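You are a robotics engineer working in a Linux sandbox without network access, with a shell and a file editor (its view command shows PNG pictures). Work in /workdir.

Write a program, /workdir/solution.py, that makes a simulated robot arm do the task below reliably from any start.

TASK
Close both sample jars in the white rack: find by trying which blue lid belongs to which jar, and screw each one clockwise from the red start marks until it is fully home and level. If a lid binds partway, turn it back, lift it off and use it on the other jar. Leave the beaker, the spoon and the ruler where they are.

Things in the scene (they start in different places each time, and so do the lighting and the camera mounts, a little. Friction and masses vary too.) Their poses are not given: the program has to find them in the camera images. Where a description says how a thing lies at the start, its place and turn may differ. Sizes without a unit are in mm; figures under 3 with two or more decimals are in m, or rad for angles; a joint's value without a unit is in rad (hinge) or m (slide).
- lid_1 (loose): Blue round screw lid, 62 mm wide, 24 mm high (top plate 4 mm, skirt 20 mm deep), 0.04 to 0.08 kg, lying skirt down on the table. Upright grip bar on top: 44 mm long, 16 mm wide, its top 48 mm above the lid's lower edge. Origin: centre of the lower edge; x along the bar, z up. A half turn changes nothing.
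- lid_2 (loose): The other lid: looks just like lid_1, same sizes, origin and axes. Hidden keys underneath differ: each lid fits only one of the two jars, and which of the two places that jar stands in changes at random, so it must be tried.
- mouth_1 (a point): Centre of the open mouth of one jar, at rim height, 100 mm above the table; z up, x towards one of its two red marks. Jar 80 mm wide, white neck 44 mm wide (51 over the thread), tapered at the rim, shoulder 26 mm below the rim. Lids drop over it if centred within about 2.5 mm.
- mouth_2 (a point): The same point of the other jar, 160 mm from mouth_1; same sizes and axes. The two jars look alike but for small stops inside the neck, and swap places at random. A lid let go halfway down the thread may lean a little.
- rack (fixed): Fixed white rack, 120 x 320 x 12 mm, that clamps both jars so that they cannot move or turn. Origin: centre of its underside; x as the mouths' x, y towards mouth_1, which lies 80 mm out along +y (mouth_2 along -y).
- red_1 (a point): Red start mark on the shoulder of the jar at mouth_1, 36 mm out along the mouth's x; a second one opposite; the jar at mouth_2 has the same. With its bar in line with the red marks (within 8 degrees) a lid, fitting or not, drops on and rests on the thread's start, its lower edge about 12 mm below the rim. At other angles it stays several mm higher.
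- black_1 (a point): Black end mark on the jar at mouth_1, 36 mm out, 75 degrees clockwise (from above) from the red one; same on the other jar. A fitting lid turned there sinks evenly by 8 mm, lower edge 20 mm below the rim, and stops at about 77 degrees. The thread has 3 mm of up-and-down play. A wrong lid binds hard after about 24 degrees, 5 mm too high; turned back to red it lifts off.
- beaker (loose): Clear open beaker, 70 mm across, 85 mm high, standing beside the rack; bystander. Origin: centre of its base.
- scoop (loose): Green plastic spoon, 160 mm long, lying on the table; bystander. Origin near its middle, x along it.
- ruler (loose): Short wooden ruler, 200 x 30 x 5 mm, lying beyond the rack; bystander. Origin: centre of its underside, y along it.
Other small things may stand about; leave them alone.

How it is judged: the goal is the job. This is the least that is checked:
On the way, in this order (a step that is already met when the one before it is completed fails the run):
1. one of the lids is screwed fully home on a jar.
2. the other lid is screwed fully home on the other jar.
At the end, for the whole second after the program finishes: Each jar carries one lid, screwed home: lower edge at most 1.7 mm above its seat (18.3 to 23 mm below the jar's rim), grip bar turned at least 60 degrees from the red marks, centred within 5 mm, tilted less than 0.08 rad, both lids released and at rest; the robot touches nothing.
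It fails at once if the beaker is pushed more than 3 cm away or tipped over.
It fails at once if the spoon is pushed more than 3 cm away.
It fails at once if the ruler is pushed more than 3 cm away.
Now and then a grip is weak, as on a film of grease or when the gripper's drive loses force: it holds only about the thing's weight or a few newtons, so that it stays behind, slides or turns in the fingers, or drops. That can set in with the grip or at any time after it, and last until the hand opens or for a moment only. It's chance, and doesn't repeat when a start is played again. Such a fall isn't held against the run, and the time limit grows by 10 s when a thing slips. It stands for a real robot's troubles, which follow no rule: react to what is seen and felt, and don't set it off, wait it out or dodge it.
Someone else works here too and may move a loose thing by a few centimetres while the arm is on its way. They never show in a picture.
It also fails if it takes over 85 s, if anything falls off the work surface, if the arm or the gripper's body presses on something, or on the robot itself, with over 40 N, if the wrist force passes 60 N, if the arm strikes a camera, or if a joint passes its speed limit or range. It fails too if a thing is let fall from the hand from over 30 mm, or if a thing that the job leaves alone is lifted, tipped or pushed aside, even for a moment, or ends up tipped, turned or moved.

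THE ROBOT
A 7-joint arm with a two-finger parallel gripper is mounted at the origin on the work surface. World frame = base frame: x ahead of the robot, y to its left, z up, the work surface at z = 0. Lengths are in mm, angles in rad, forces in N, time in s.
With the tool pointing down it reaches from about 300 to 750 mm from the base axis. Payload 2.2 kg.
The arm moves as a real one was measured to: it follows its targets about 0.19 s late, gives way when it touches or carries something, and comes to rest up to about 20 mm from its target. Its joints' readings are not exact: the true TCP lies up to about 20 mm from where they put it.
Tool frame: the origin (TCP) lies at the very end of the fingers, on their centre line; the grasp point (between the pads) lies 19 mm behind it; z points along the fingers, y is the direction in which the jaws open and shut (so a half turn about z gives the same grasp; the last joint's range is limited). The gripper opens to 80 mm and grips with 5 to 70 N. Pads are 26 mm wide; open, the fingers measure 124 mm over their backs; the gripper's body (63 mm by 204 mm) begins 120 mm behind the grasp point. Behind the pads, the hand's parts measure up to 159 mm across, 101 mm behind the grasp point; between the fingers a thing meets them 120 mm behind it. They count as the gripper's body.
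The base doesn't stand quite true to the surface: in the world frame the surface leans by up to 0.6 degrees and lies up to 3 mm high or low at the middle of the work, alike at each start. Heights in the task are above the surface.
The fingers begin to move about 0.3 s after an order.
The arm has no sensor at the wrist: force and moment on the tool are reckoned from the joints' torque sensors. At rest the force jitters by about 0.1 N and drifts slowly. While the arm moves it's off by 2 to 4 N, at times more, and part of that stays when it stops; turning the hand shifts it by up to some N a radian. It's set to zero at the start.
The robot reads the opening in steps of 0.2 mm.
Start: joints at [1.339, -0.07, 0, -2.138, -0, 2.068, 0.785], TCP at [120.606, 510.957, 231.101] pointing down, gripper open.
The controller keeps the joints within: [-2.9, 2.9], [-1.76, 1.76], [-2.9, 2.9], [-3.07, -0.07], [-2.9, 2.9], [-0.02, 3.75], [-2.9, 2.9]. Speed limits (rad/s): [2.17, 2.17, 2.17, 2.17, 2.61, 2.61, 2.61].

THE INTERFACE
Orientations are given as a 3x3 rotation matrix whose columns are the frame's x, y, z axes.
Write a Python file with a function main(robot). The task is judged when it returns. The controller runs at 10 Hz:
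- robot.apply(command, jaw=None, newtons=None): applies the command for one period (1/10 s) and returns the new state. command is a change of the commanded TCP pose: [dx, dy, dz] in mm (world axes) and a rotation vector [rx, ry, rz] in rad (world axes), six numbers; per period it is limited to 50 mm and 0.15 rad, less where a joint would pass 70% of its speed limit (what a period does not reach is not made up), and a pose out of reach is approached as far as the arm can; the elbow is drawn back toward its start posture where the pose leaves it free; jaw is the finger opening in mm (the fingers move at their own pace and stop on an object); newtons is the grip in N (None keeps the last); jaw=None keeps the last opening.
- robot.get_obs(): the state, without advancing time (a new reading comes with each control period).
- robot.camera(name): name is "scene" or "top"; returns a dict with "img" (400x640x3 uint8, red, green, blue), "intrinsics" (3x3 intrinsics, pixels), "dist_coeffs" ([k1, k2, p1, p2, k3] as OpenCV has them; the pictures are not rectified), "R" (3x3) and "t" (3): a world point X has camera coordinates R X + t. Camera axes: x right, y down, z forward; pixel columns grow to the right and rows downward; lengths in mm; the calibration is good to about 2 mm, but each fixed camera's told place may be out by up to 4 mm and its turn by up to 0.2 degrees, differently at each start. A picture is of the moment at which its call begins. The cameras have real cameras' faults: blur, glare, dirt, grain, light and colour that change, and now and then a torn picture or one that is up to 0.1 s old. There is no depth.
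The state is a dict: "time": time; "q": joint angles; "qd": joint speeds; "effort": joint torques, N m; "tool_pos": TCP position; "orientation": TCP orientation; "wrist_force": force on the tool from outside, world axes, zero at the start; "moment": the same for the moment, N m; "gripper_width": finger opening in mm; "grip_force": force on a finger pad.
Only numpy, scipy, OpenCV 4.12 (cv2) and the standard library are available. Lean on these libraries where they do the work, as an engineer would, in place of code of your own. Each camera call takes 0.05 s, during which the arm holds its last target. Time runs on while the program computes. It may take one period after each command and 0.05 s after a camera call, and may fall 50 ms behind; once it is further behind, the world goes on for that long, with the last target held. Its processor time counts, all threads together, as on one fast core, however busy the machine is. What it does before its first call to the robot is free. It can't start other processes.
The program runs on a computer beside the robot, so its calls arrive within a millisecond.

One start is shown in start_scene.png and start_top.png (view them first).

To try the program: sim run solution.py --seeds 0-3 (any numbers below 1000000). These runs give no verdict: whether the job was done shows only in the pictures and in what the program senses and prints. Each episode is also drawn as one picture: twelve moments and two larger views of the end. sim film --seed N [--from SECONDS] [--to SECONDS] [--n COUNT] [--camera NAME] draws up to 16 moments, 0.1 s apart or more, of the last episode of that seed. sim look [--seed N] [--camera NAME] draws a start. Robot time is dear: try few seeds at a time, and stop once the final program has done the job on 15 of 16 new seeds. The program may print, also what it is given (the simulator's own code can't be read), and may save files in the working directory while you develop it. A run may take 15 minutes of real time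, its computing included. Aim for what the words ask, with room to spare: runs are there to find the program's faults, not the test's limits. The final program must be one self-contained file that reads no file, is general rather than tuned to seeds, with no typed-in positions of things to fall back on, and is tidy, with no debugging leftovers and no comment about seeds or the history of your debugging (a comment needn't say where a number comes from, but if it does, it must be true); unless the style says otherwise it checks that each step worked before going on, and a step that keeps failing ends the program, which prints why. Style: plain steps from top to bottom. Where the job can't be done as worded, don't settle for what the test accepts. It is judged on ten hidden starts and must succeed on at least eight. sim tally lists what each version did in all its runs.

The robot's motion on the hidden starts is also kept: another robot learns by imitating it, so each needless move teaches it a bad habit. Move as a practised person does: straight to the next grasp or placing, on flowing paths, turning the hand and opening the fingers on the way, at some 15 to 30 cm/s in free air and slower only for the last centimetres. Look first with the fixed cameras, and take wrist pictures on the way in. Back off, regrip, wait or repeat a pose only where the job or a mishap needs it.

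View /workdir/start_scene.png

View /workdir/start_top.png

```bash
cd /workdir; ls -la; sim --help; nproc; python3 -c "import cv2,scipy,numpy;print(cv2.__version__,scipy.__version__,numpy.__version__)"; python3 -c "import matplotlib"
```

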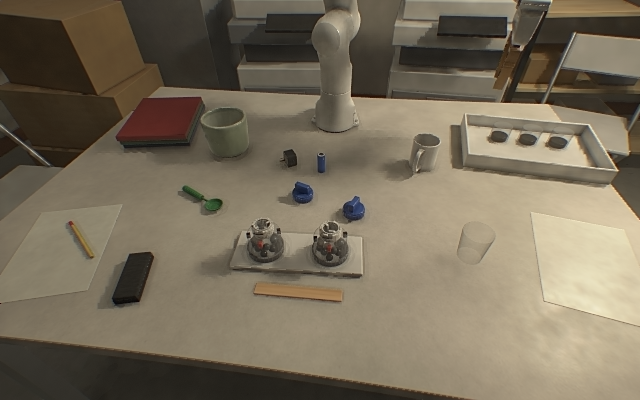

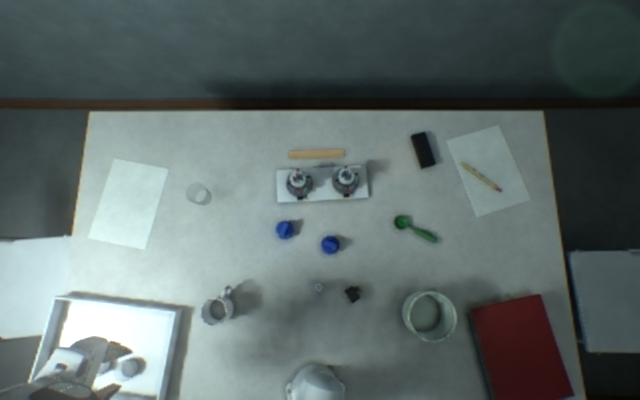

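```text
total 540
drwxr-xr-x  3 agent agent   4096 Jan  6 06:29 .
drwxr-xr-x 23 root  root    4096 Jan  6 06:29 ..
drwxr-xr-x  2 agent agent   4096 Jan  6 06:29 pics
-rw-r--r--  1 agent agent 273523 Jan  1  1970 start_scene.png
-rw-r--r--  1 agent agent 262198 Jan  1  1970 start_top.png
usage: sim [-h] {run,look,film,tally} ...

positional arguments:
  {run,look,film,tally}

options:
  -h, --help            show this help message and exit
4
4.12.0 1.16.1 2.3.5
Traceback (most recent call last):
  File "<string>", line 1, in <module>
    import matplotlib
ModuleNotFoundError: No module named 'matplotlib'
```

```bash
cd /workdir; for c in run look film tally; do sim $c --help; done; ls pics; cat > grab.py <<'E'
import numpy as np, pickle, time
def main(robot):
    o=robot.get_obs(); print(o)
    d={'obs':o,'scene':[],'top':[]}
    for i in range(4):
        for n in('scene','top'):
            d[n].append(robot.camera(n))
    for n in('scene','top'):
        c=d[n][0]; print({k:v for k,v in c.items() if k!='img'}); print(-np.array(c['R']).T@c['t'])
    pickle.dump(d,open('data/g_%d.pkl'%(time.time()*1000),'wb'))
E
mkdir -p data; time sim run grab.py --seeds 0-1; ls data pics
```

```text
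usage: sim run [-h] [--seeds SEEDS] [--film] program

positional arguments:
  program

options:
  -h, --help     show this help message and exit
  --seeds SEEDS
  --film
usage: sim look [-h] [--seed SEED] [--camera CAMERA]

options:
  -h, --help       show this help message and exit
  --seed SEED
  --camera CAMERA
usage: sim film [-h] [--seed SEED] [--from START] [--to STOP] [--n N]
                [--camera CAMERA]

options:
  -h, --help       show this help message and exit
  --seed SEED
  --from START
  --to STOP
  --n N
  --camera CAMERA
usage: sim tally [-h] [program]

positional arguments:
  program

options:
  -h, --help  show this help message and exit
seed 0: ran (1.7 s)
  peaks (forces smoothed over 0.04 s; joint_speed as a share of its limit): {'wrist_N': 0.08, 'joint_speed': 0.0}
  printed:
    {'time': 0.0, 'q': array([ 1.33899519e+00, -6.48831193e-02,  9.09374243e-06, -2.13806376e+00,
            4.20035901e-08,  2.06814035e+00,  7.85009163e-01]), 'qd': array([-0.0012481 , -0.00080157, -0.00089136, -0.00025253,  0.00047047,
            0.00170844,  0.00037369]), 'effort': array([ 4.14860119e-02, -2.87901294e+01, -1.53872315e-02,  2.30387034e+01,
            5.66022856e-01,  2.46196352e+00, -2.75029545e-02]), 'tool_pos': array([120.49831246, 510.51129687, 228.34827911]), 'orientation': array([[ 2.29728045e-01,  9.73254173e-01, -1.15732358e-03],
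           [ 9.73241810e-01, -2.29730961e-01, -4.90560343e-03],
           [-5.04027207e-03,  5.98988965e-07, -9.99987298e-01]]), 'wrist_force': array([0., 0., 0.]), 'moment': array([-0.00289391, -0.00187189, -0.0043529 ]), 'grip_force': 0.0, 'gripper_width': 80.47800000000001}
    {'intrinsics': array([[341.5 ,   0.  , 317.25],
           [  0.  , 341.5 , 204.75],
           [  0.  ,   0.  ,   1.  ]]), 'dist_coeffs': array([0.05, 0.  , 0.  , 0.  , 0.  ]), 'R': array([[-0.18080983,  0.9834866 ,  0.00786809],
           [ 0.69957413,  0.13422859, -0.70183952],
           [-0.69130589, -0.12139517, -0.71229164]]), 't': array([ 100.09853936, -361.78788942, 1340.23387174])}
    [1197.7078212   112.81462294  699.9327549 ]
    {'intrinsics': array([[355.48888889,   0.        , 319.5       ],
           [  0.        , 355.48888889, 199.5       ],
           [  0.        ,   0.        ,   1.        ]]), 'dist_coeffs': array([-0.05,  0.06,  0.  ,  0.  ,  0.  ]), 'R': array([[-2.24705735e-02, -9.99734669e-01, -5.06604733e-03],
           [-9.72667930e-01,  2.30330550e-02, -2.31055355e-01],
           [ 2.31110736e-01, -2.64364582e-04, -9.72927417e-01]]), 't': array([   4.92525193,  605.10375372, 1083.32400506])}
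    [ 338.30788082   -8.72705041 1193.83303991]
seed 1: ran (1.7 s)
  peaks (forces smoothed over 0.04 s; joint_speed as a share of its limit): {'wrist_N': 0.08, 'joint_speed': 0.0}
  printed:
    {'time': 0.0, 'q': array([ 1.33900094e+00, -6.48778529e-02,  1.07969308e-06, -2.13806948e+00,
            1.66532823e-06,  2.06815555e+00,  7.84997805e-01]), 'qd': array([-0.00105363, -0.00030769,  0.00164586,  0.00089794,  0.0006374 ,
            0.00069899,  0.00075469]), 'effort': array([ 4.23209770e-02, -2.87839165e+01, -1.24004479e-02,  2.30460992e+01,
            5.71557258e-01,  2.46434972e+00, -2.76002323e-02]), 'tool_pos': array([120.49944773, 510.51284703, 228.34418364]), 'orientation': array([[ 2.29719937e-01,  9.73256086e-01, -1.15826092e-03],
           [ 9.73243746e-01, -2.29722857e-01, -4.90105303e-03],
           [-5.03605870e-03, -1.40060176e-06, -9.99987319e-01]]), 'wrist_force': array([0., 0., 0.]), 'moment': array([ 0.00429549, -0.00982787,  0.00290768]), 'grip_force': 0.0, 'gripper_width': 80.47800000000001}
    {'intrinsics': array([[341.5 ,   0.  , 317.25],
           [  0.  , 341.5 , 204.75],
           [  0.  ,   0.  ,   1.  ]]), 'dist_coeffs': array([0.05, 0.  , 0.  , 0.  , 0.  ]), 'R': array([[-0.13085276,  0.9913589 ,  0.0092243 ],
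           [ 0.68765267,  0.09746001, -0.7194688 ],
           [-0.7141508 , -0.08780137, -0.6944635 ]]), 't': array([  60.73227539, -356.54267263, 1325.47974236])}
    [1199.71692543   90.9201      663.41575828]
    {'intrinsics': array([[355.48888889,   0.        , 319.5       ],
           [  0.        , 355.48888889, 199.5       ],
           [  0.        ,   0.        ,   1.        ]]), 'dist_coeffs': array([-0.05,  0.06,  0.  ,  0.  ,  0.  ]), 'R': array([[-0.03830621, -0.99919817, -0.01164684],
           [-0.9704139 ,  0.03997822, -0.2381147 ],
           [ 0.23838939,  0.00218098, -0.97116721]]), 't': array([  27.57513366,  603.28171886, 1104.34471196])}
    [3.23225196e+02 1.02633643e+00 1.21647478e+03]
2 run
data:
g_1799216971401.pkl
g_1799216971483.pkl

pics:

real	0m4.607s
user	0m0.023s
sys	0m0.008s
```

```bash
cd /workdir; ls -R pics . | head -30; cat > v.py <<'E'
import pickle,glob,cv2,numpy as np
def proj(c,X):
    return cv2.projectPoints(np.array(X,float).reshape(-1,3),cv2.Rodrigues(np.array(c['R']))[0],np.array(c['t']),c['intrinsics'],c['dist_coeffs'])[0].reshape(-1,2)
for i,f in enumerate(sorted(glob.glob('data/g_*'))[:2]):
    d=pickle.load(open(f,'rb'))
    out=[]
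    for n in('scene','top'):
        c=d[n][0];u=proj(c,[560,0,40])[0].astype(int)
        im=c['img'][u[1]-60:u[1]+60,u[0]-100:u[0]+100,::-1]
        out.append(cv2.resize(im,None,fx=6,fy=6,interpolation=cv2.INTER_CUBIC))
    cv2.imwrite(f'pics/z{i}.png',np.vstack(out))
E
python3 v.py
```

View /workdir/pics/z0.png

View /workdir/pics/z1.png

```text
.:
data
grab.py
pics
start_scene.png
start_top.png

./data:
g_1799216971401.pkl
g_1799216971483.pkl

./pics:

pics:
```

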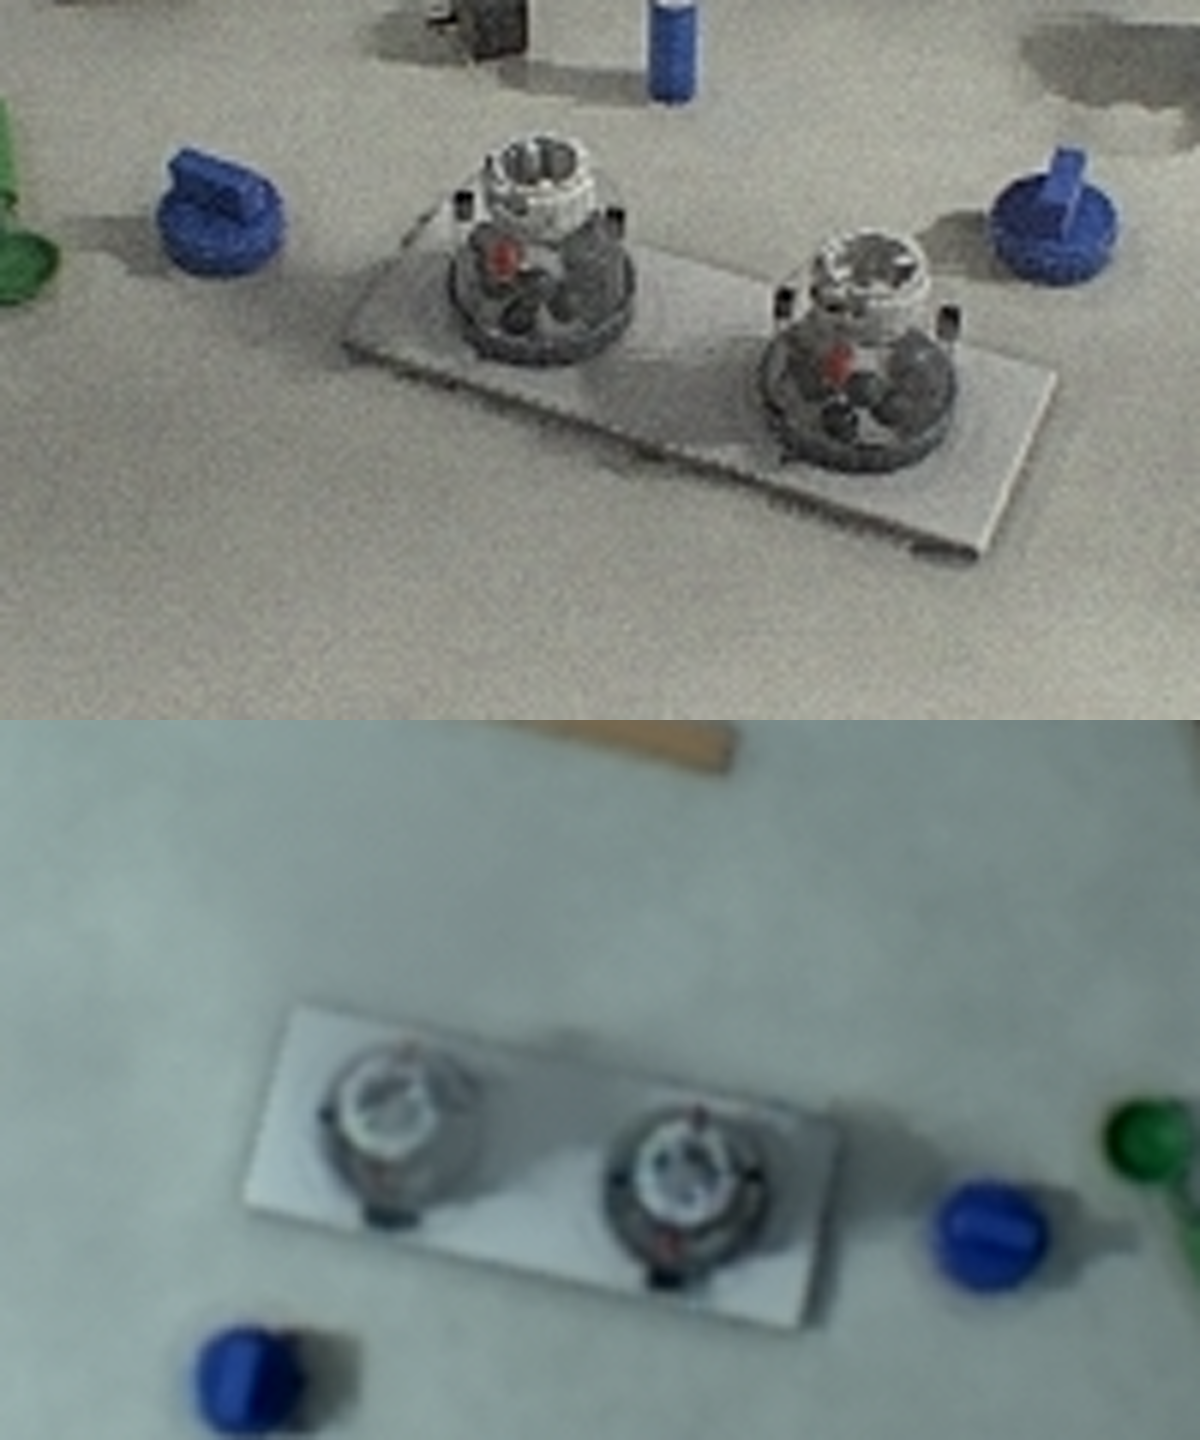

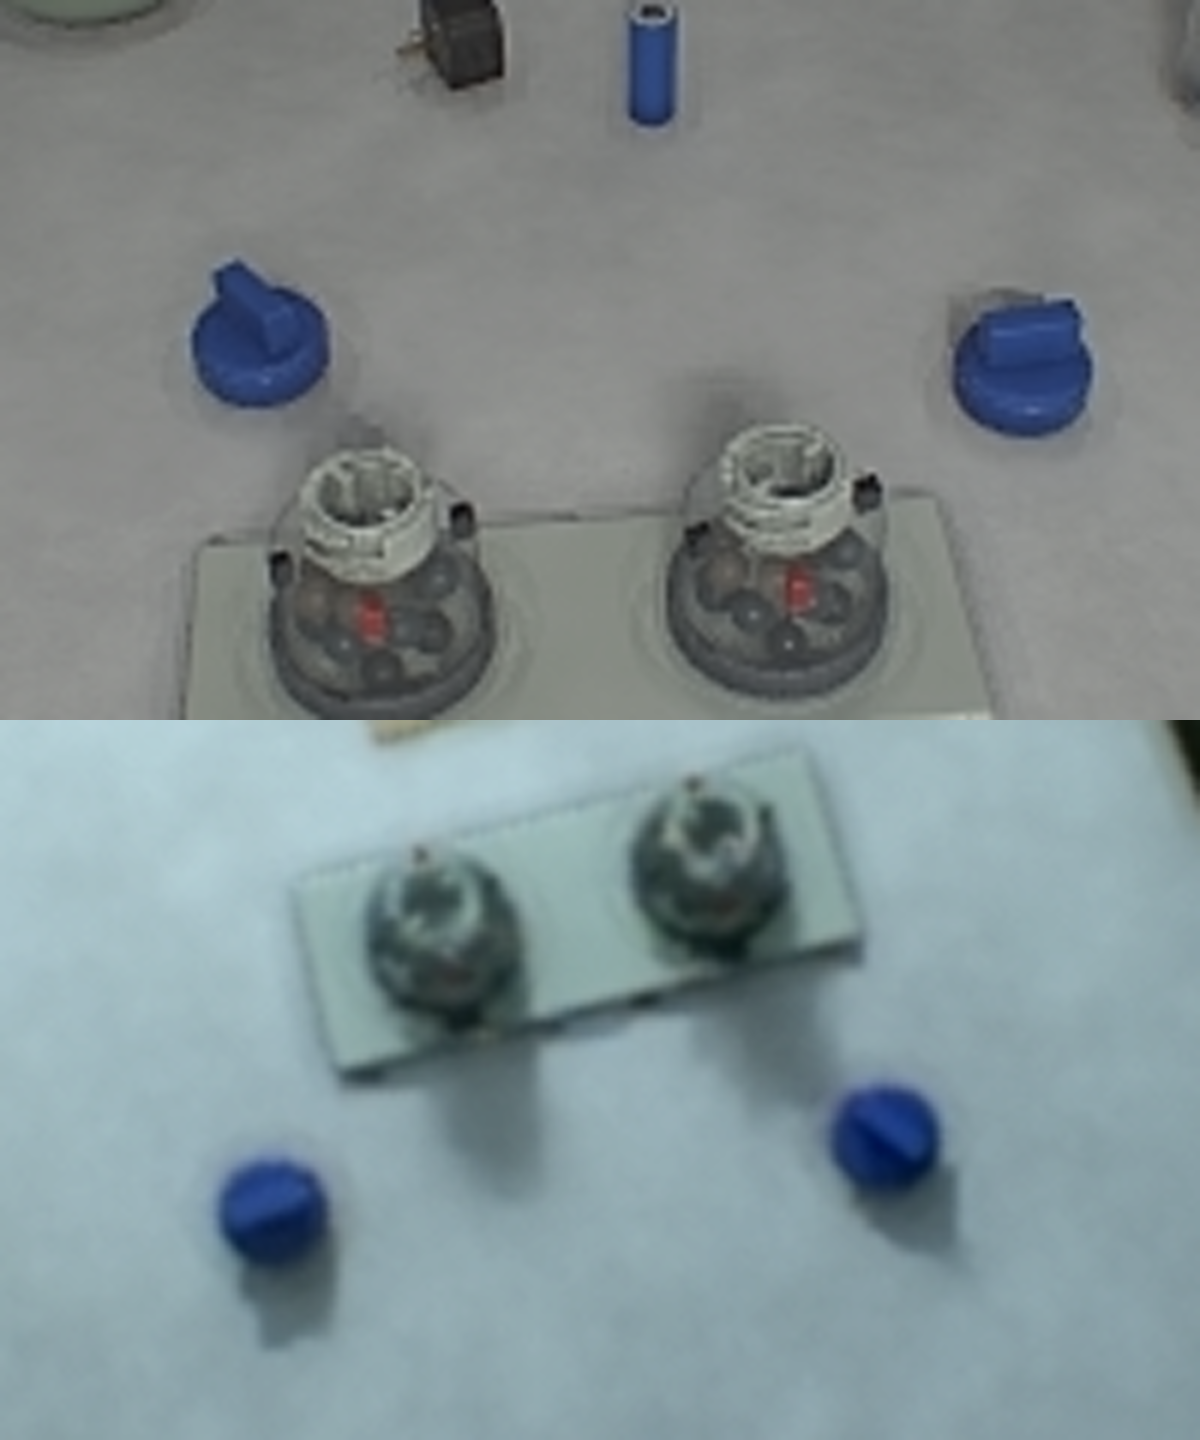

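```bash
cd /workdir; cat > grab.py <<'E'
import numpy as np, pickle, time
def main(robot):
    d={'obs':robot.get_obs(),'scene':[],'top':[]}
    for i in range(3):
        for n in('scene','top'):
            d[n].append(robot.camera(n))
    pickle.dump(d,open('data/g_%d.pkl'%(time.time()*1000),'wb'))
E
sim run grab.py --seeds 2-15 | grep -c ran; ls data; cat > v.py <<'E'
import pickle,glob,cv2,numpy as np
def proj(c,X):
    return cv2.projectPoints(np.array(X,float).reshape(-1,3),cv2.Rodrigues(np.array(c['R']))[0],np.array(c['t']),c['intrinsics'],c['dist_coeffs'])[0].reshape(-1,2)
for n in('scene','top'):
  out=[]
  for i,f in enumerate(sorted(glob.glob('data/g_*'))):
    d=pickle.load(open(f,'rb'))
    c=d[n][0];u=proj(c,[540,0,40])[0].astype(int)
    im=c['img'][u[1]-70:u[1]+70,u[0]-110:u[0]+110,::-1]
    out.append(cv2.resize(im,None,fx=2.2,fy=2.2,interpolation=cv2.INTER_CUBIC))
  cv2.imwrite(f'pics/{n}.png',np.vstack([np.hstack(out[i:i+4]) for i in range(0,16,4)]))
E
python3 v.py
```

View /workdir/pics/scene.png

View /workdir/pics/top.png

```text
14
g_1799216971401.pkl
g_1799216971483.pkl
g_1799217018970.pkl
g_1799217019144.pkl
g_1799217019349.pkl
g_1799217019466.pkl
g_1799217024573.pkl
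g_1799217024883.pkl
g_1799217025345.pkl
g_1799217025622.pkl
g_1799217030307.pkl
g_1799217030802.pkl
g_1799217031672.pkl
g_1799217031797.pkl
g_1799217035248.pkl
g_1799217035678.pkl
```

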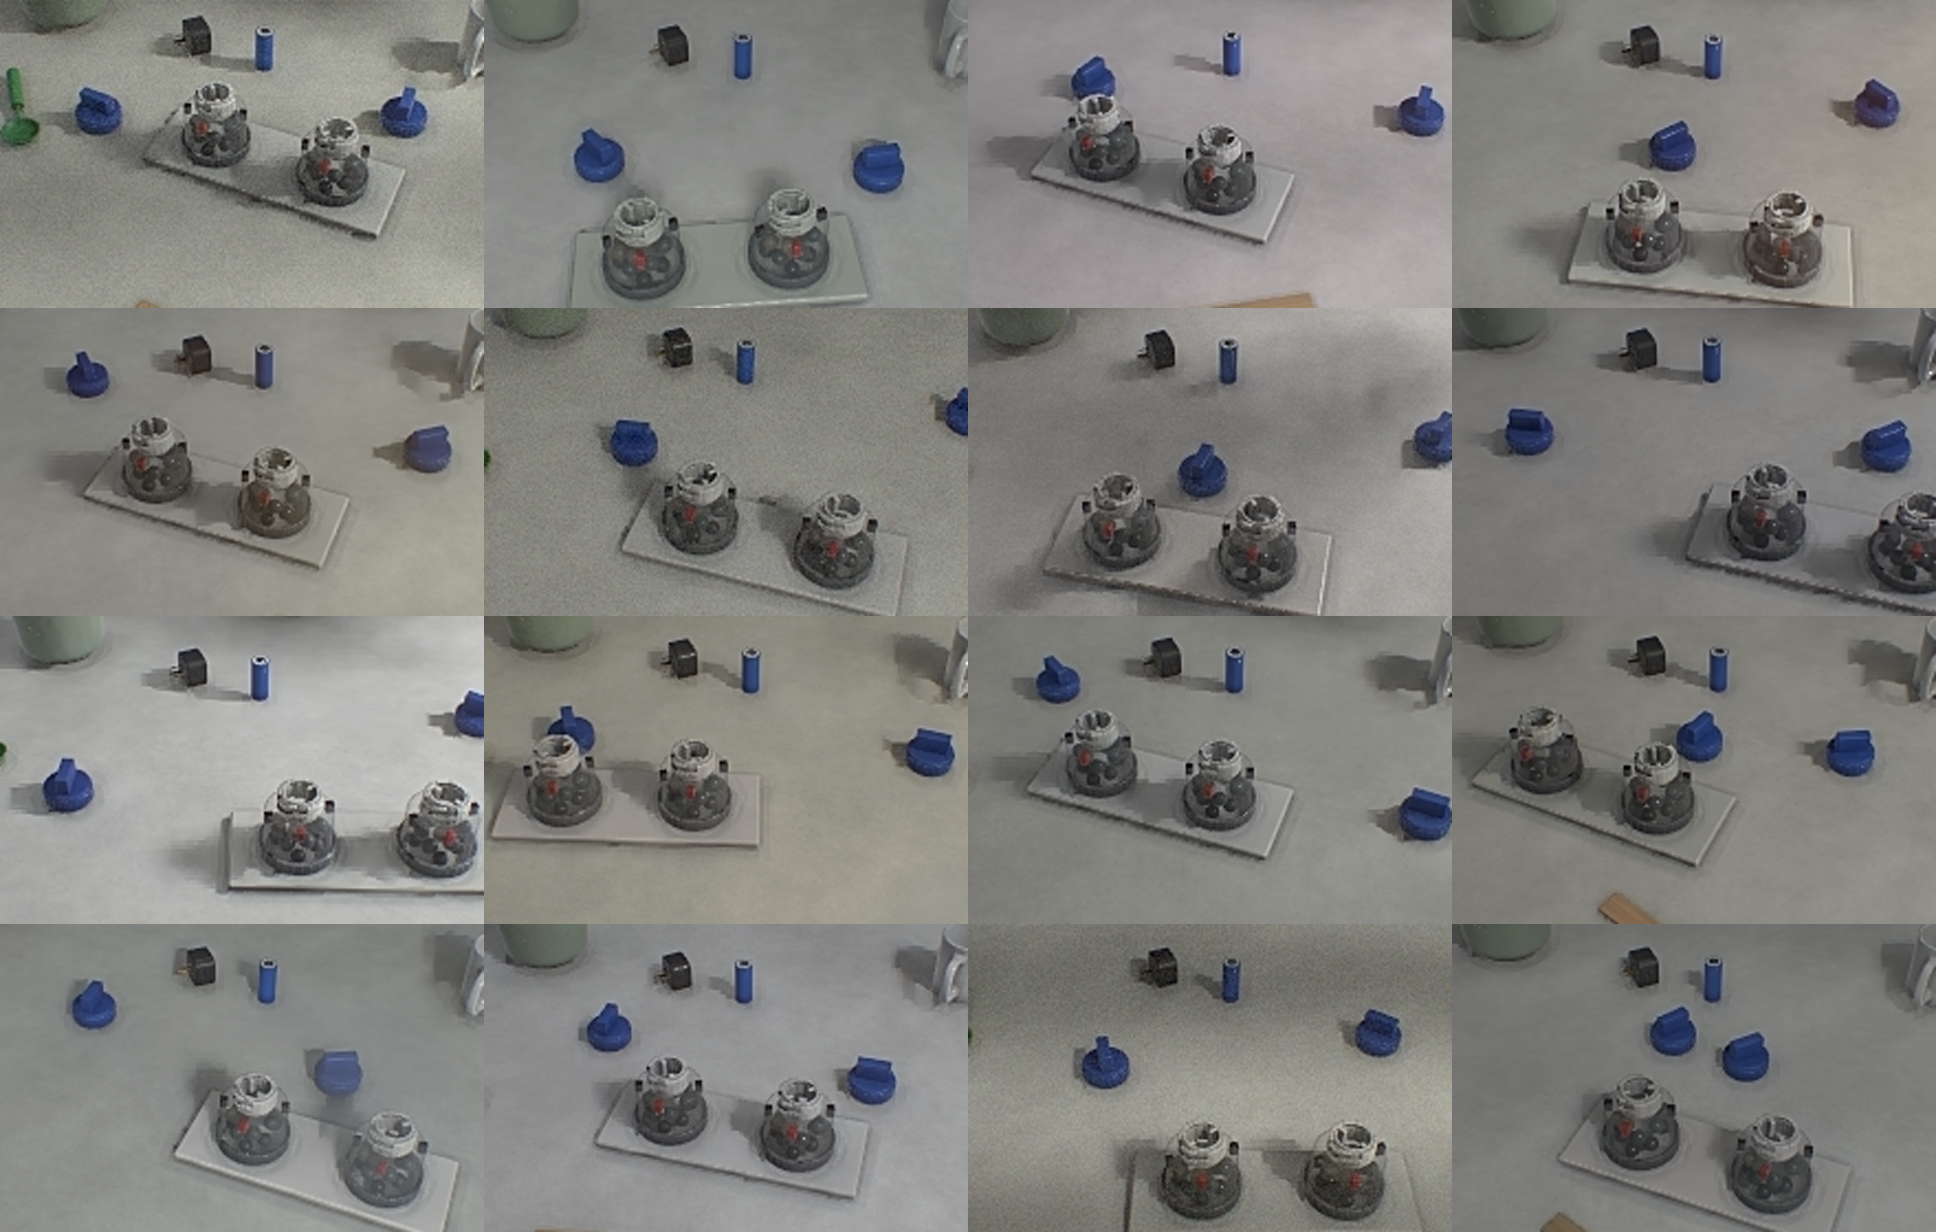

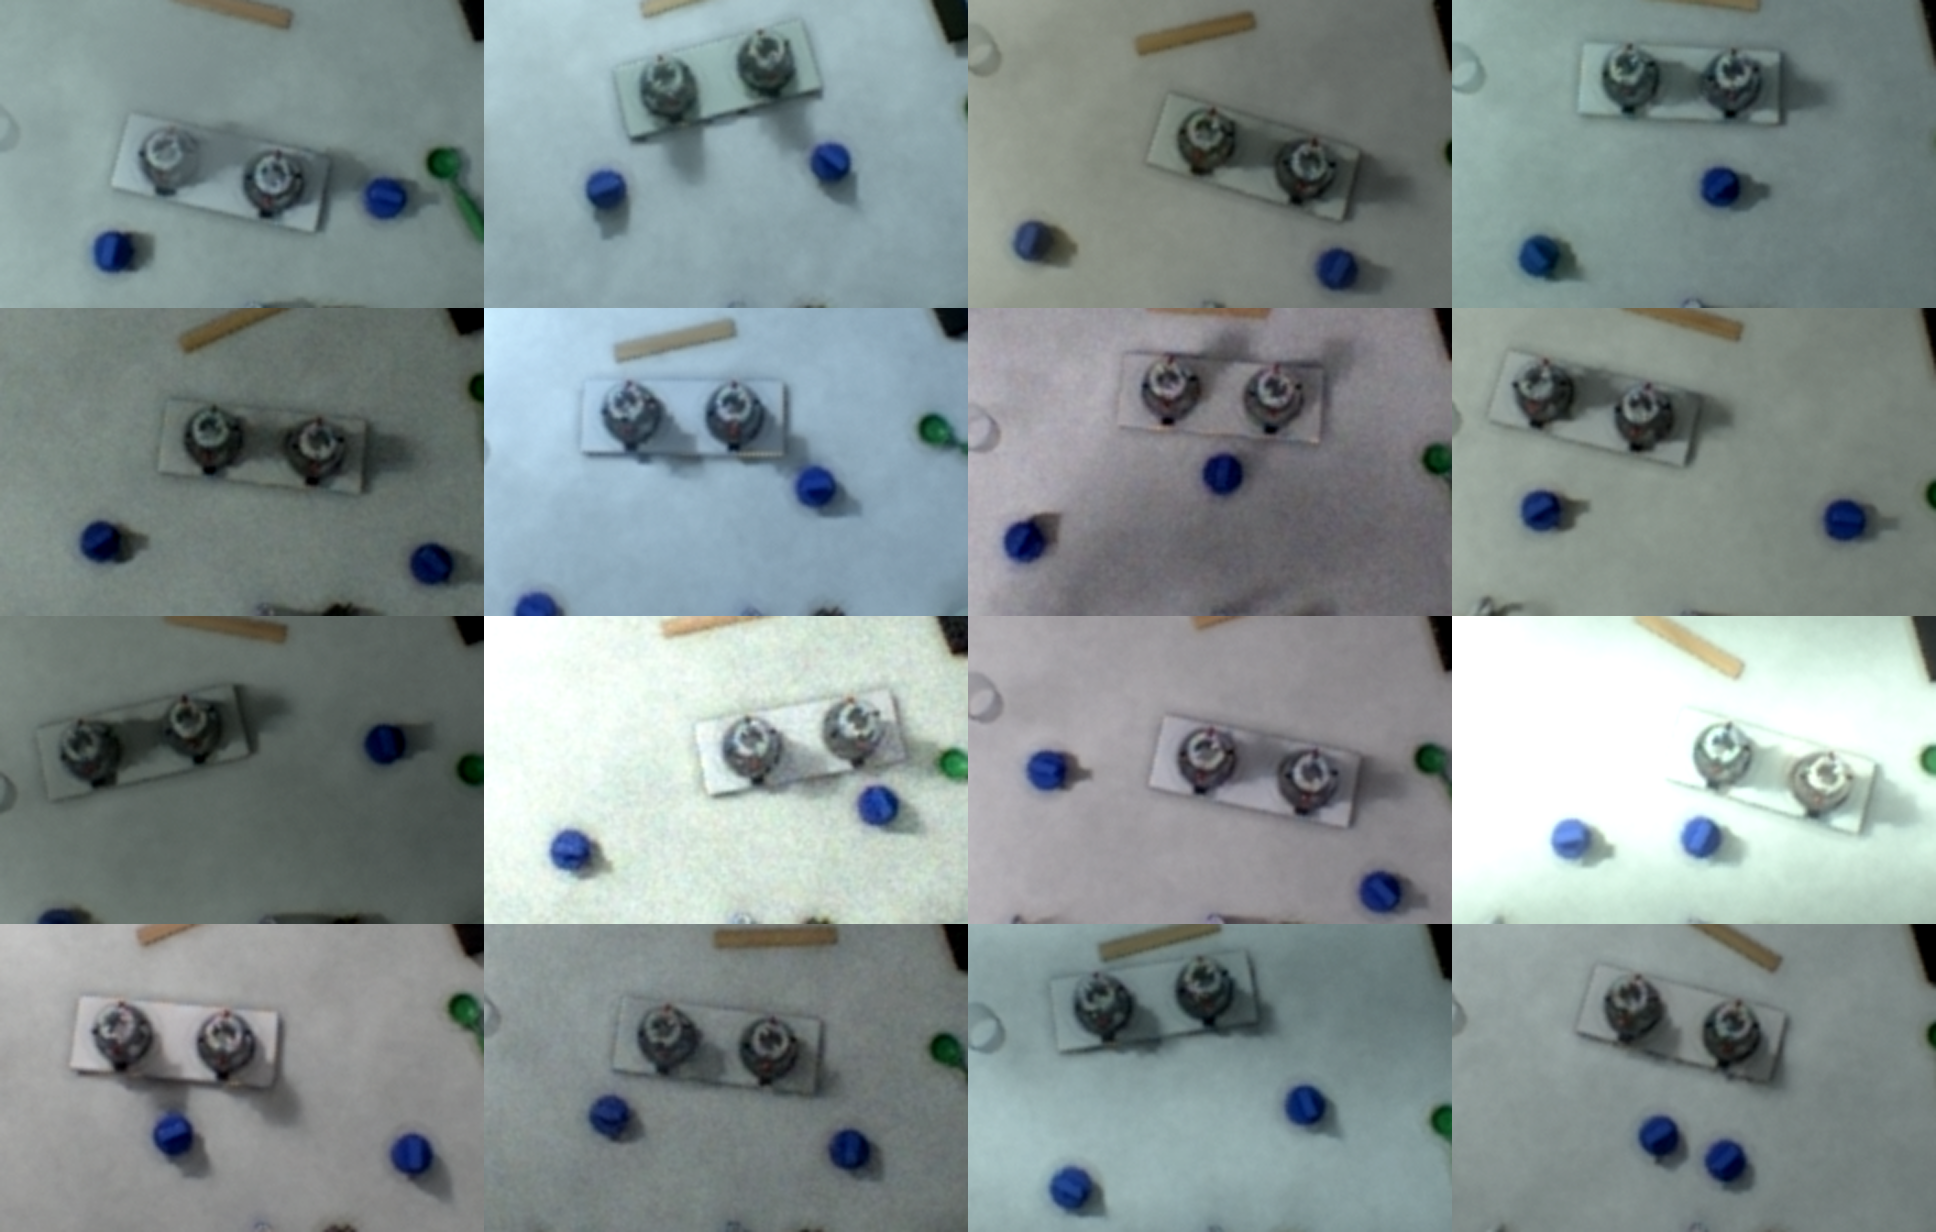

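```bash
cd /workdir; cat > ex1.py <<'E'
import numpy as np, pickle, time
from scipy.spatial.transform import Rotation as Ro
def down(y): return np.array([[np.cos(y),np.sin(y),0],[np.sin(y),-np.cos(y),0],[0,0,-1.]])
def main(robot):
    o=robot.get_obs(); log=[];pics=[]
    S={'p':np.array([120.606,510.957,231.101]),'R':down(1.339)}
    def go(p,y,T,hold,jaw=None):
        p0=S['p'].copy();R0=S['R'];rv=Ro.from_matrix(down(y)@R0.T).as_rotvec();n=int(T*10);s0=0
        for i in range(1,n+hold+1):
            u=min(1,i/n);s=u*u*(3-2*u)
            o=robot.apply(np.r_[(np.array(p)-p0)*(s-s0),rv*(s-s0)],jaw=jaw);s0=s
            log.append(dict(o,cmd=p0+(np.array(p)-p0)*s,Rc=Ro.from_rotvec(rv*s).as_matrix()@R0))
        S['p']=np.array(p,float);S['R']=down(y)
        pics.append((o,robot.camera('scene'),robot.camera('top')))
        print(np.round(o['tool_pos']-p,1),np.round(Ro.from_matrix(o['orientation']@down(y).T).as_rotvec(),3),o['wrist_force'].round(1),o['moment'].round(2),o['q'].round(2),o['gripper_width'])
    pics.append((o,robot.camera('scene'),robot.camera('top')))
    go([450,200,150],0,2.2,10)
    go([450,200,130],1.2,1.2,10,50)
    go([450,-150,130],-0.8,2.2,10)
    go([600,-80,150],0,1.5,10,16)
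    go([600,-80,150],-1.35,1.5,10)
    go([600,80,150],0,1.5,10)
    go([603,80,150],0,.2,10)
    go([606,80,150],0,.2,10)
    go([606,83,150],0,.2,10)
    go([606,83,147],0,.2,10)
    pickle.dump((log,pics),open('data/e1_%d.pkl'%(time.time()*1000),'wb'))
E
sim run ex1.py --seeds 0-1; cat > v1.py <<'E'
import pickle,glob,cv2,numpy as np
def proj(c,X):
    return cv2.projectPoints(np.array(X,float).reshape(-1,3),cv2.Rodrigues(np.array(c['R']))[0],np.array(c['t']),c['intrinsics'],c['dist_coeffs'])[0].reshape(-1,2)
for k,f in enumerate(sorted(glob.glob('data/e1_*'))):
  log,pics=pickle.load(open(f,'rb'));rows=[[],[]]
  for o,*cs in pics[1:7]:
    for j,c in enumerate(cs):
        u=proj(c,o['tool_pos'])[0];x,y=(u-[50,90 if j==0 else 60]).astype(int)
        im=cv2.warpAffine(c['img'][...,::-1],np.array([[5,0,-5.*x],[0,5,-5.*y]]),(500,600),flags=cv2.INTER_CUBIC)
        for s in(-1,0,1):
            v=(proj(c,o['tool_pos']+s*o['orientation'][:,1]*o['gripper_width']/2)[0]-[x,y])*5
            cv2.circle(im,tuple(v.astype(int)),3,(0,0,255),-1)
        rows[j].append(im)
  cv2.imwrite(f'pics/e{k}.png',np.vstack([np.hstack(rows[0][:3]),np.hstack(rows[0][3:])]))
  cv2.imwrite(f'pics/et{k}.png',np.vstack([np.hstack(rows[1][:3]),np.hstack(rows[1][3:])]))
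E
python3 v1.py; ls . pics
```

View /workdir/pics/e0.png

View /workdir/pics/e1.png

View /workdir/pics/et0.png

```text
seed 0: ran (23.3 s)
  peaks (forces smoothed over 0.04 s; joint_speed as a share of its limit): {'wrist_N': 0.94, 'joint_speed': 0.56}
  printed:
    [-5.8 -4.8 -3.7] [-0.01   0.006  0.024] [ 6.4 -6.9 -1. ] [-1.18 -1.08 -0.34] [ 0.67 -0.08 -0.25 -2.37 -0.03  2.29  1.2 ] 80.47800000000001
    [-2.1 -2.2 -1.5] [-0.017  0.005 -0.013] [-0.  -0.5 -0.7] [-0.09 -0.05  0.01] [ 0.57 -0.03 -0.14 -2.37 -0.02  2.33  0.04] 50.031
    [-6.4  1.8 -3.7] [0.003 0.006 0.022] [  3.3 -11.9  -0.3] [-2.01 -0.6  -0.54] [-0.11 -0.09 -0.21 -2.45 -0.03  2.36  1.26] 50.031
    [-0.9 -3.6 -5.8] [-0.015 -0.015 -0.017] [ 4.8 -6.6 -0.5] [-1.15 -0.77 -0.32] [-0.12  0.24 -0.02 -1.98 -0.01  2.23  0.68] 16.064999999999998
    [-1.9 -3.2 -5.8] [-0.012 -0.012  0.024] [ -1.3 -14.2  -0.2] [-2.4   0.17 -0.65] [-0.04  0.24 -0.1  -1.98  0.02  2.23  1.96] 16.064999999999998
    [-1.5  1.7 -5.6] [ 0.008 -0.014 -0.021] [ 5.  -5.9 -0.8] [-1.06 -0.79 -0.33] [ 0.03  0.24  0.11 -1.98 -0.02  2.23  0.96] 16.064999999999998
    [-0.7 -0.  -5.6] [ 0.    -0.017 -0.018] [ 5.  -7.1 -0.9] [-1.27 -0.78 -0.33] [ 0.07  0.25  0.07 -1.97 -0.02  2.23  0.95] 16.064999999999998
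    [-0.6 -1.2 -5.6] [-0.005 -0.018 -0.016] [ 5.6 -7.  -0.7] [-1.21 -0.91 -0.36] [ 0.09  0.26  0.05 -1.95 -0.02  2.23  0.95] 16.064999999999998
    [-0.5 -2.2 -5.5] [-0.008 -0.018 -0.012] [ 6.1 -6.7 -0.2] [-1.1  -0.98 -0.36] [ 0.1   0.26  0.04 -1.95 -0.02  2.23  0.95] 16.064999999999998
    [-1.3 -2.8 -5.5] [-0.011 -0.014 -0.012] [ 5.7 -6.   0.3] [-0.99 -0.94 -0.34] [ 0.11  0.26  0.03 -1.95 -0.02  2.23  0.95] 16.064999999999998
seed 1: ran (23.3 s)
  peaks (forces smoothed over 0.04 s; joint_speed as a share of its limit): {'wrist_N': 0.94, 'joint_speed': 0.56}
  printed:
    [-5.8 -4.8 -3.7] [-0.01   0.006  0.024] [-6.8  1.3 -0.3] [ 0.1   0.21 -0.03] [ 0.67 -0.08 -0.25 -2.37 -0.03  2.29  1.2 ] 80.47800000000001
    [-2.1 -2.2 -1.5] [-0.017  0.005 -0.013] [-0.2  0.2  1.3] [ 0.07 -0.09  0.01] [ 0.57 -0.03 -0.14 -2.37 -0.02  2.33  0.04] 50.031
    [-6.4  1.8 -3.7] [0.003 0.006 0.022] [-8.2  4.6  1. ] [ 0.09  0.17 -0.43] [-0.11 -0.09 -0.21 -2.45 -0.03  2.36  1.26] 50.031
    [-0.9 -3.6 -5.7] [-0.015 -0.015 -0.017] [-5.1  0.8 -0.3] [ 0.05  0.19 -0.08] [-0.12  0.24 -0.02 -1.98 -0.01  2.23  0.68] 16.064999999999998
    [-1.9 -3.2 -5.8] [-0.012 -0.012  0.024] [-6.6  7.7  0.3] [ 0.24  0.14 -0.57] [-0.04  0.24 -0.1  -1.98  0.02  2.23  1.96] 16.064999999999998
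    [-1.5  1.7 -5.6] [ 0.008 -0.014 -0.021] [-7.6  0.4  0.5] [-0.01  0.19 -0.16] [ 0.03  0.24  0.11 -1.98 -0.02  2.23  0.96] 16.064999999999998
    [-0.7 -0.  -5.6] [ 0.    -0.017 -0.018] [-6.5  2.   0.3] [ 0.06  0.2  -0.01] [ 0.07  0.25  0.07 -1.97 -0.02  2.23  0.95] 16.064999999999998
    [-0.6 -1.3 -5.6] [-0.005 -0.018 -0.016] [-6.  -0.  -0.2] [ 0.03  0.21 -0.15] [ 0.09  0.26  0.05 -1.95 -0.02  2.23  0.95] 16.064999999999998
    [-0.5 -2.2 -5.5] [-0.008 -0.018 -0.012] [-6.4 -0.2 -0.9] [ 0.05  0.29 -0.2 ] [ 0.1   0.26  0.04 -1.95 -0.02  2.23  0.95] 16.064999999999998
    [-1.3 -2.8 -5.5] [-0.011 -0.014 -0.012] [-5.2  0.4  0. ] [ 0.04  0.19 -0.13] [ 0.11  0.26  0.03 -1.95 -0.02  2.23  0.95] 16.064999999999998
seed 0 drawn, picture: /workdir/pics/film_18_0.png
seed 1 drawn, picture: /workdir/pics/film_18_1.png
2 run
.:
data
ex1.py
grab.py
pics
start_scene.png
start_top.png
v.py
v1.py

pics:
e0.png
e1.png
et0.png
et1.png
film_18_0.png
film_18_1.png
scene.png
top.png
z0.png
z1.png
```

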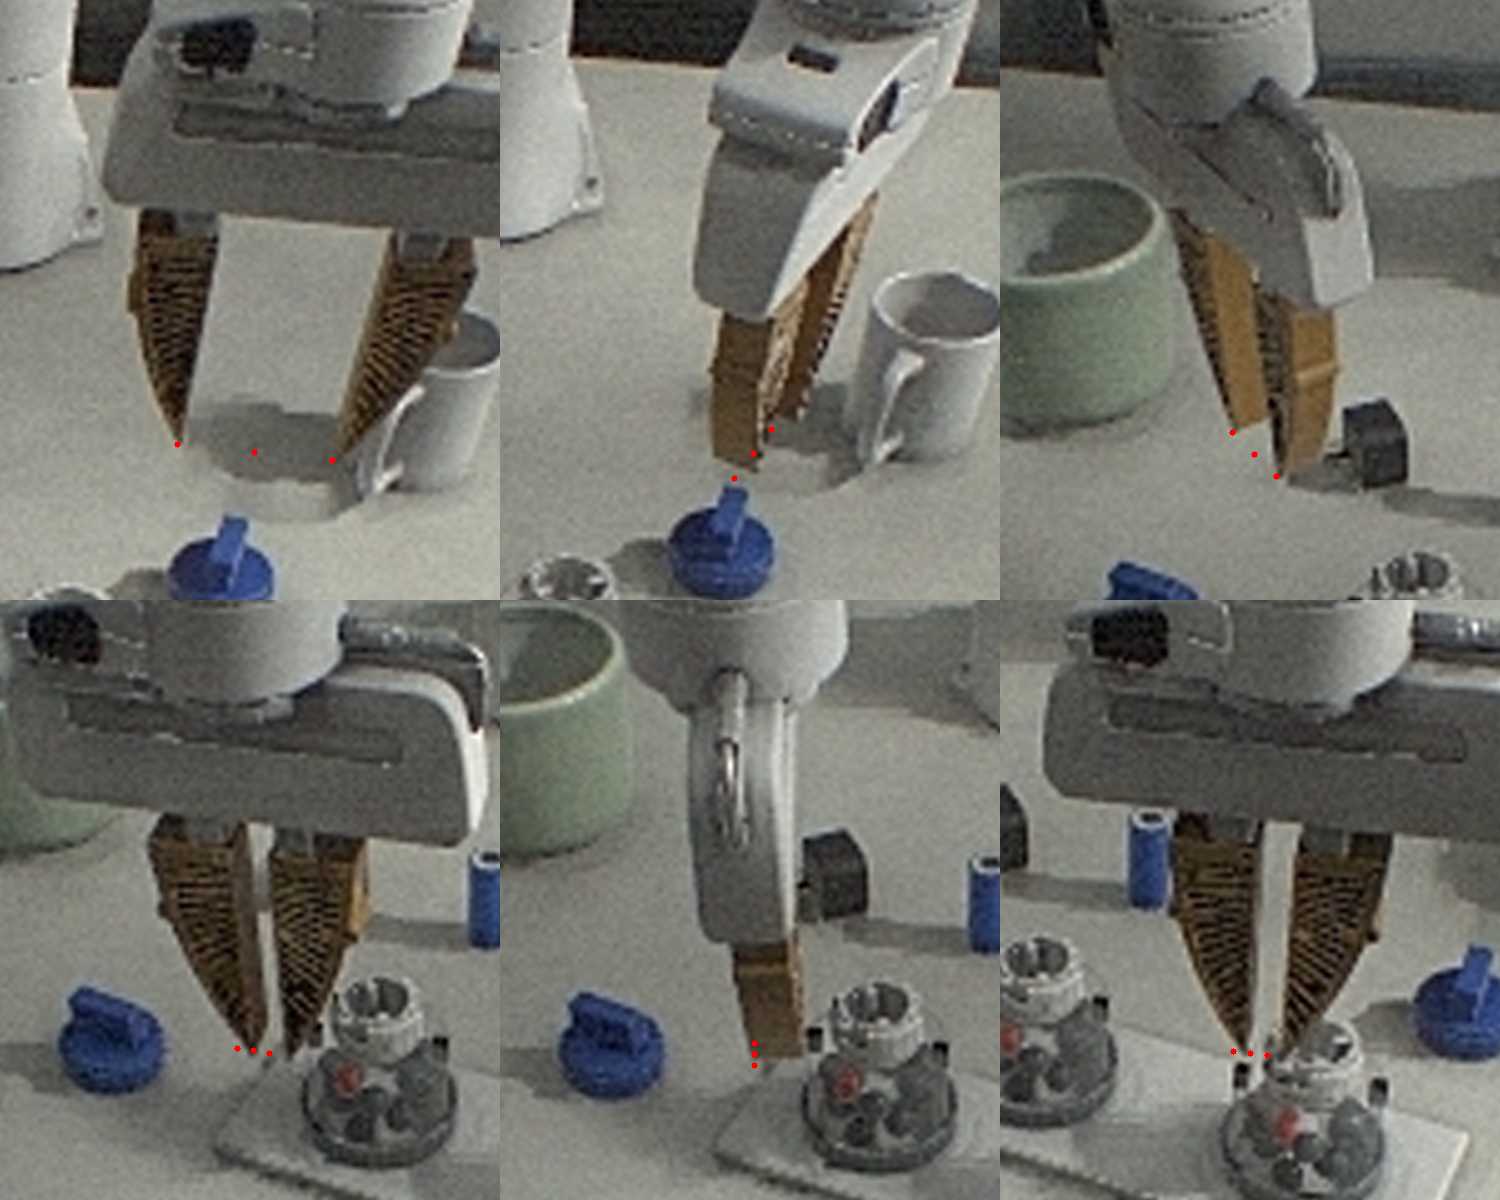

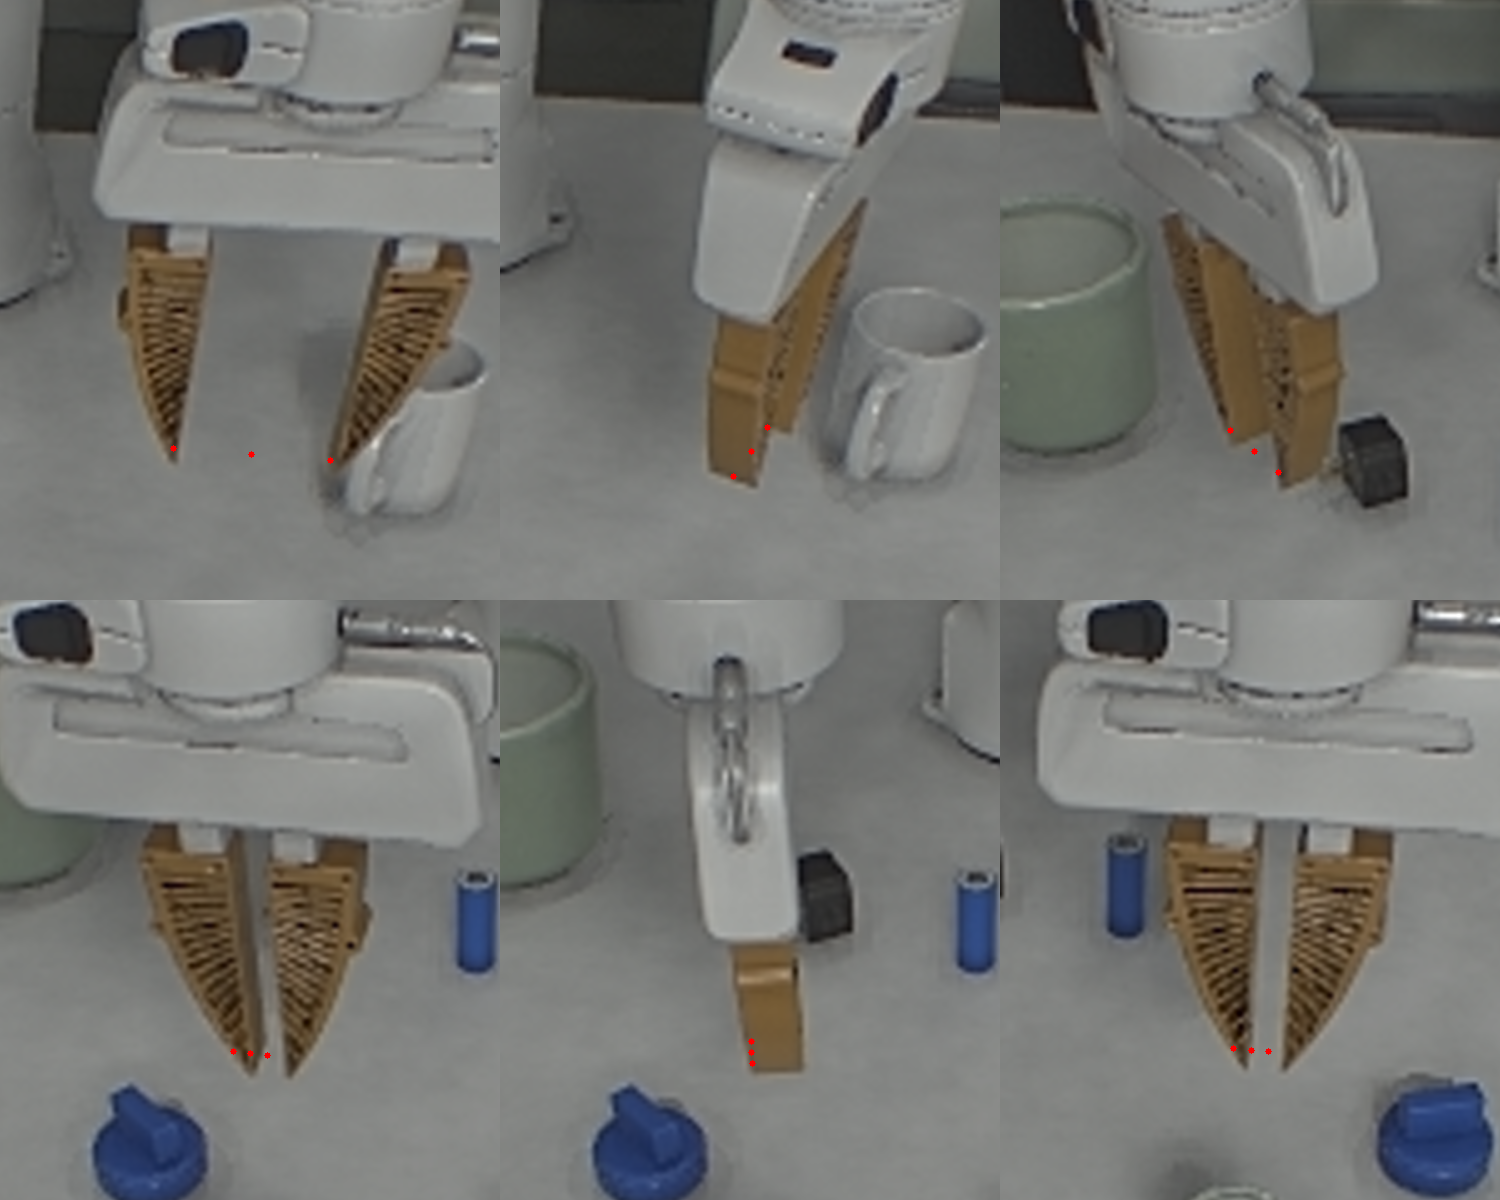

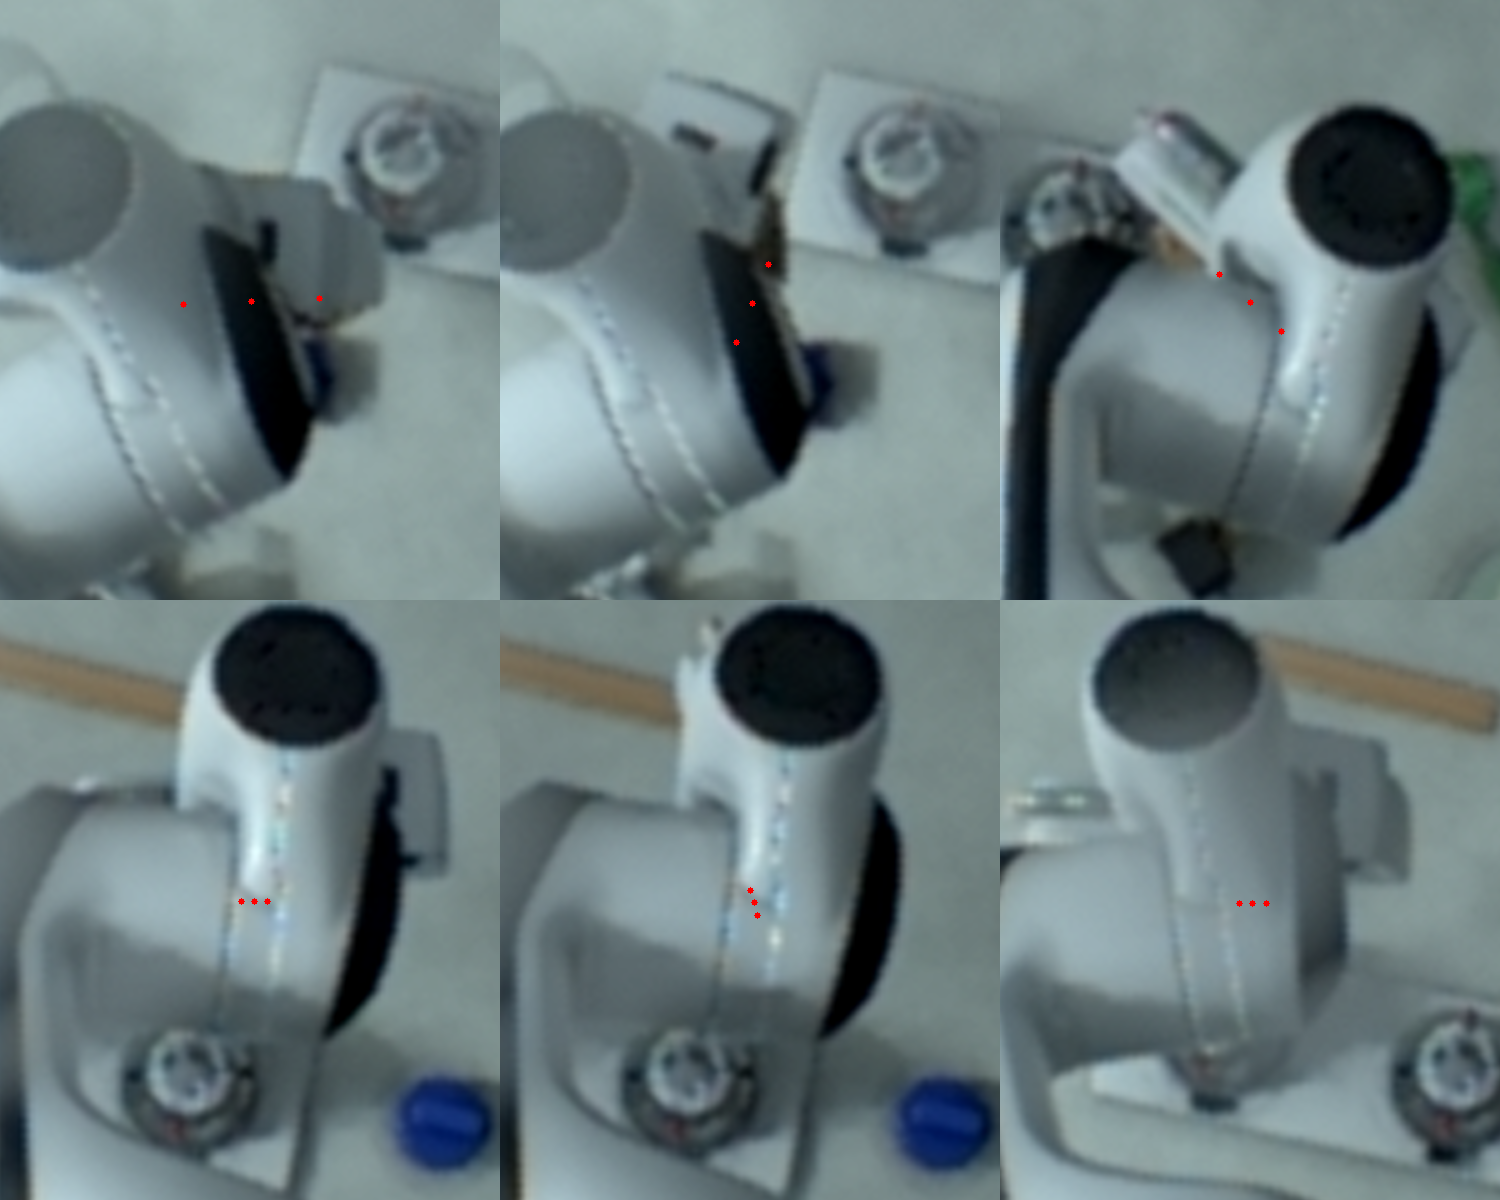

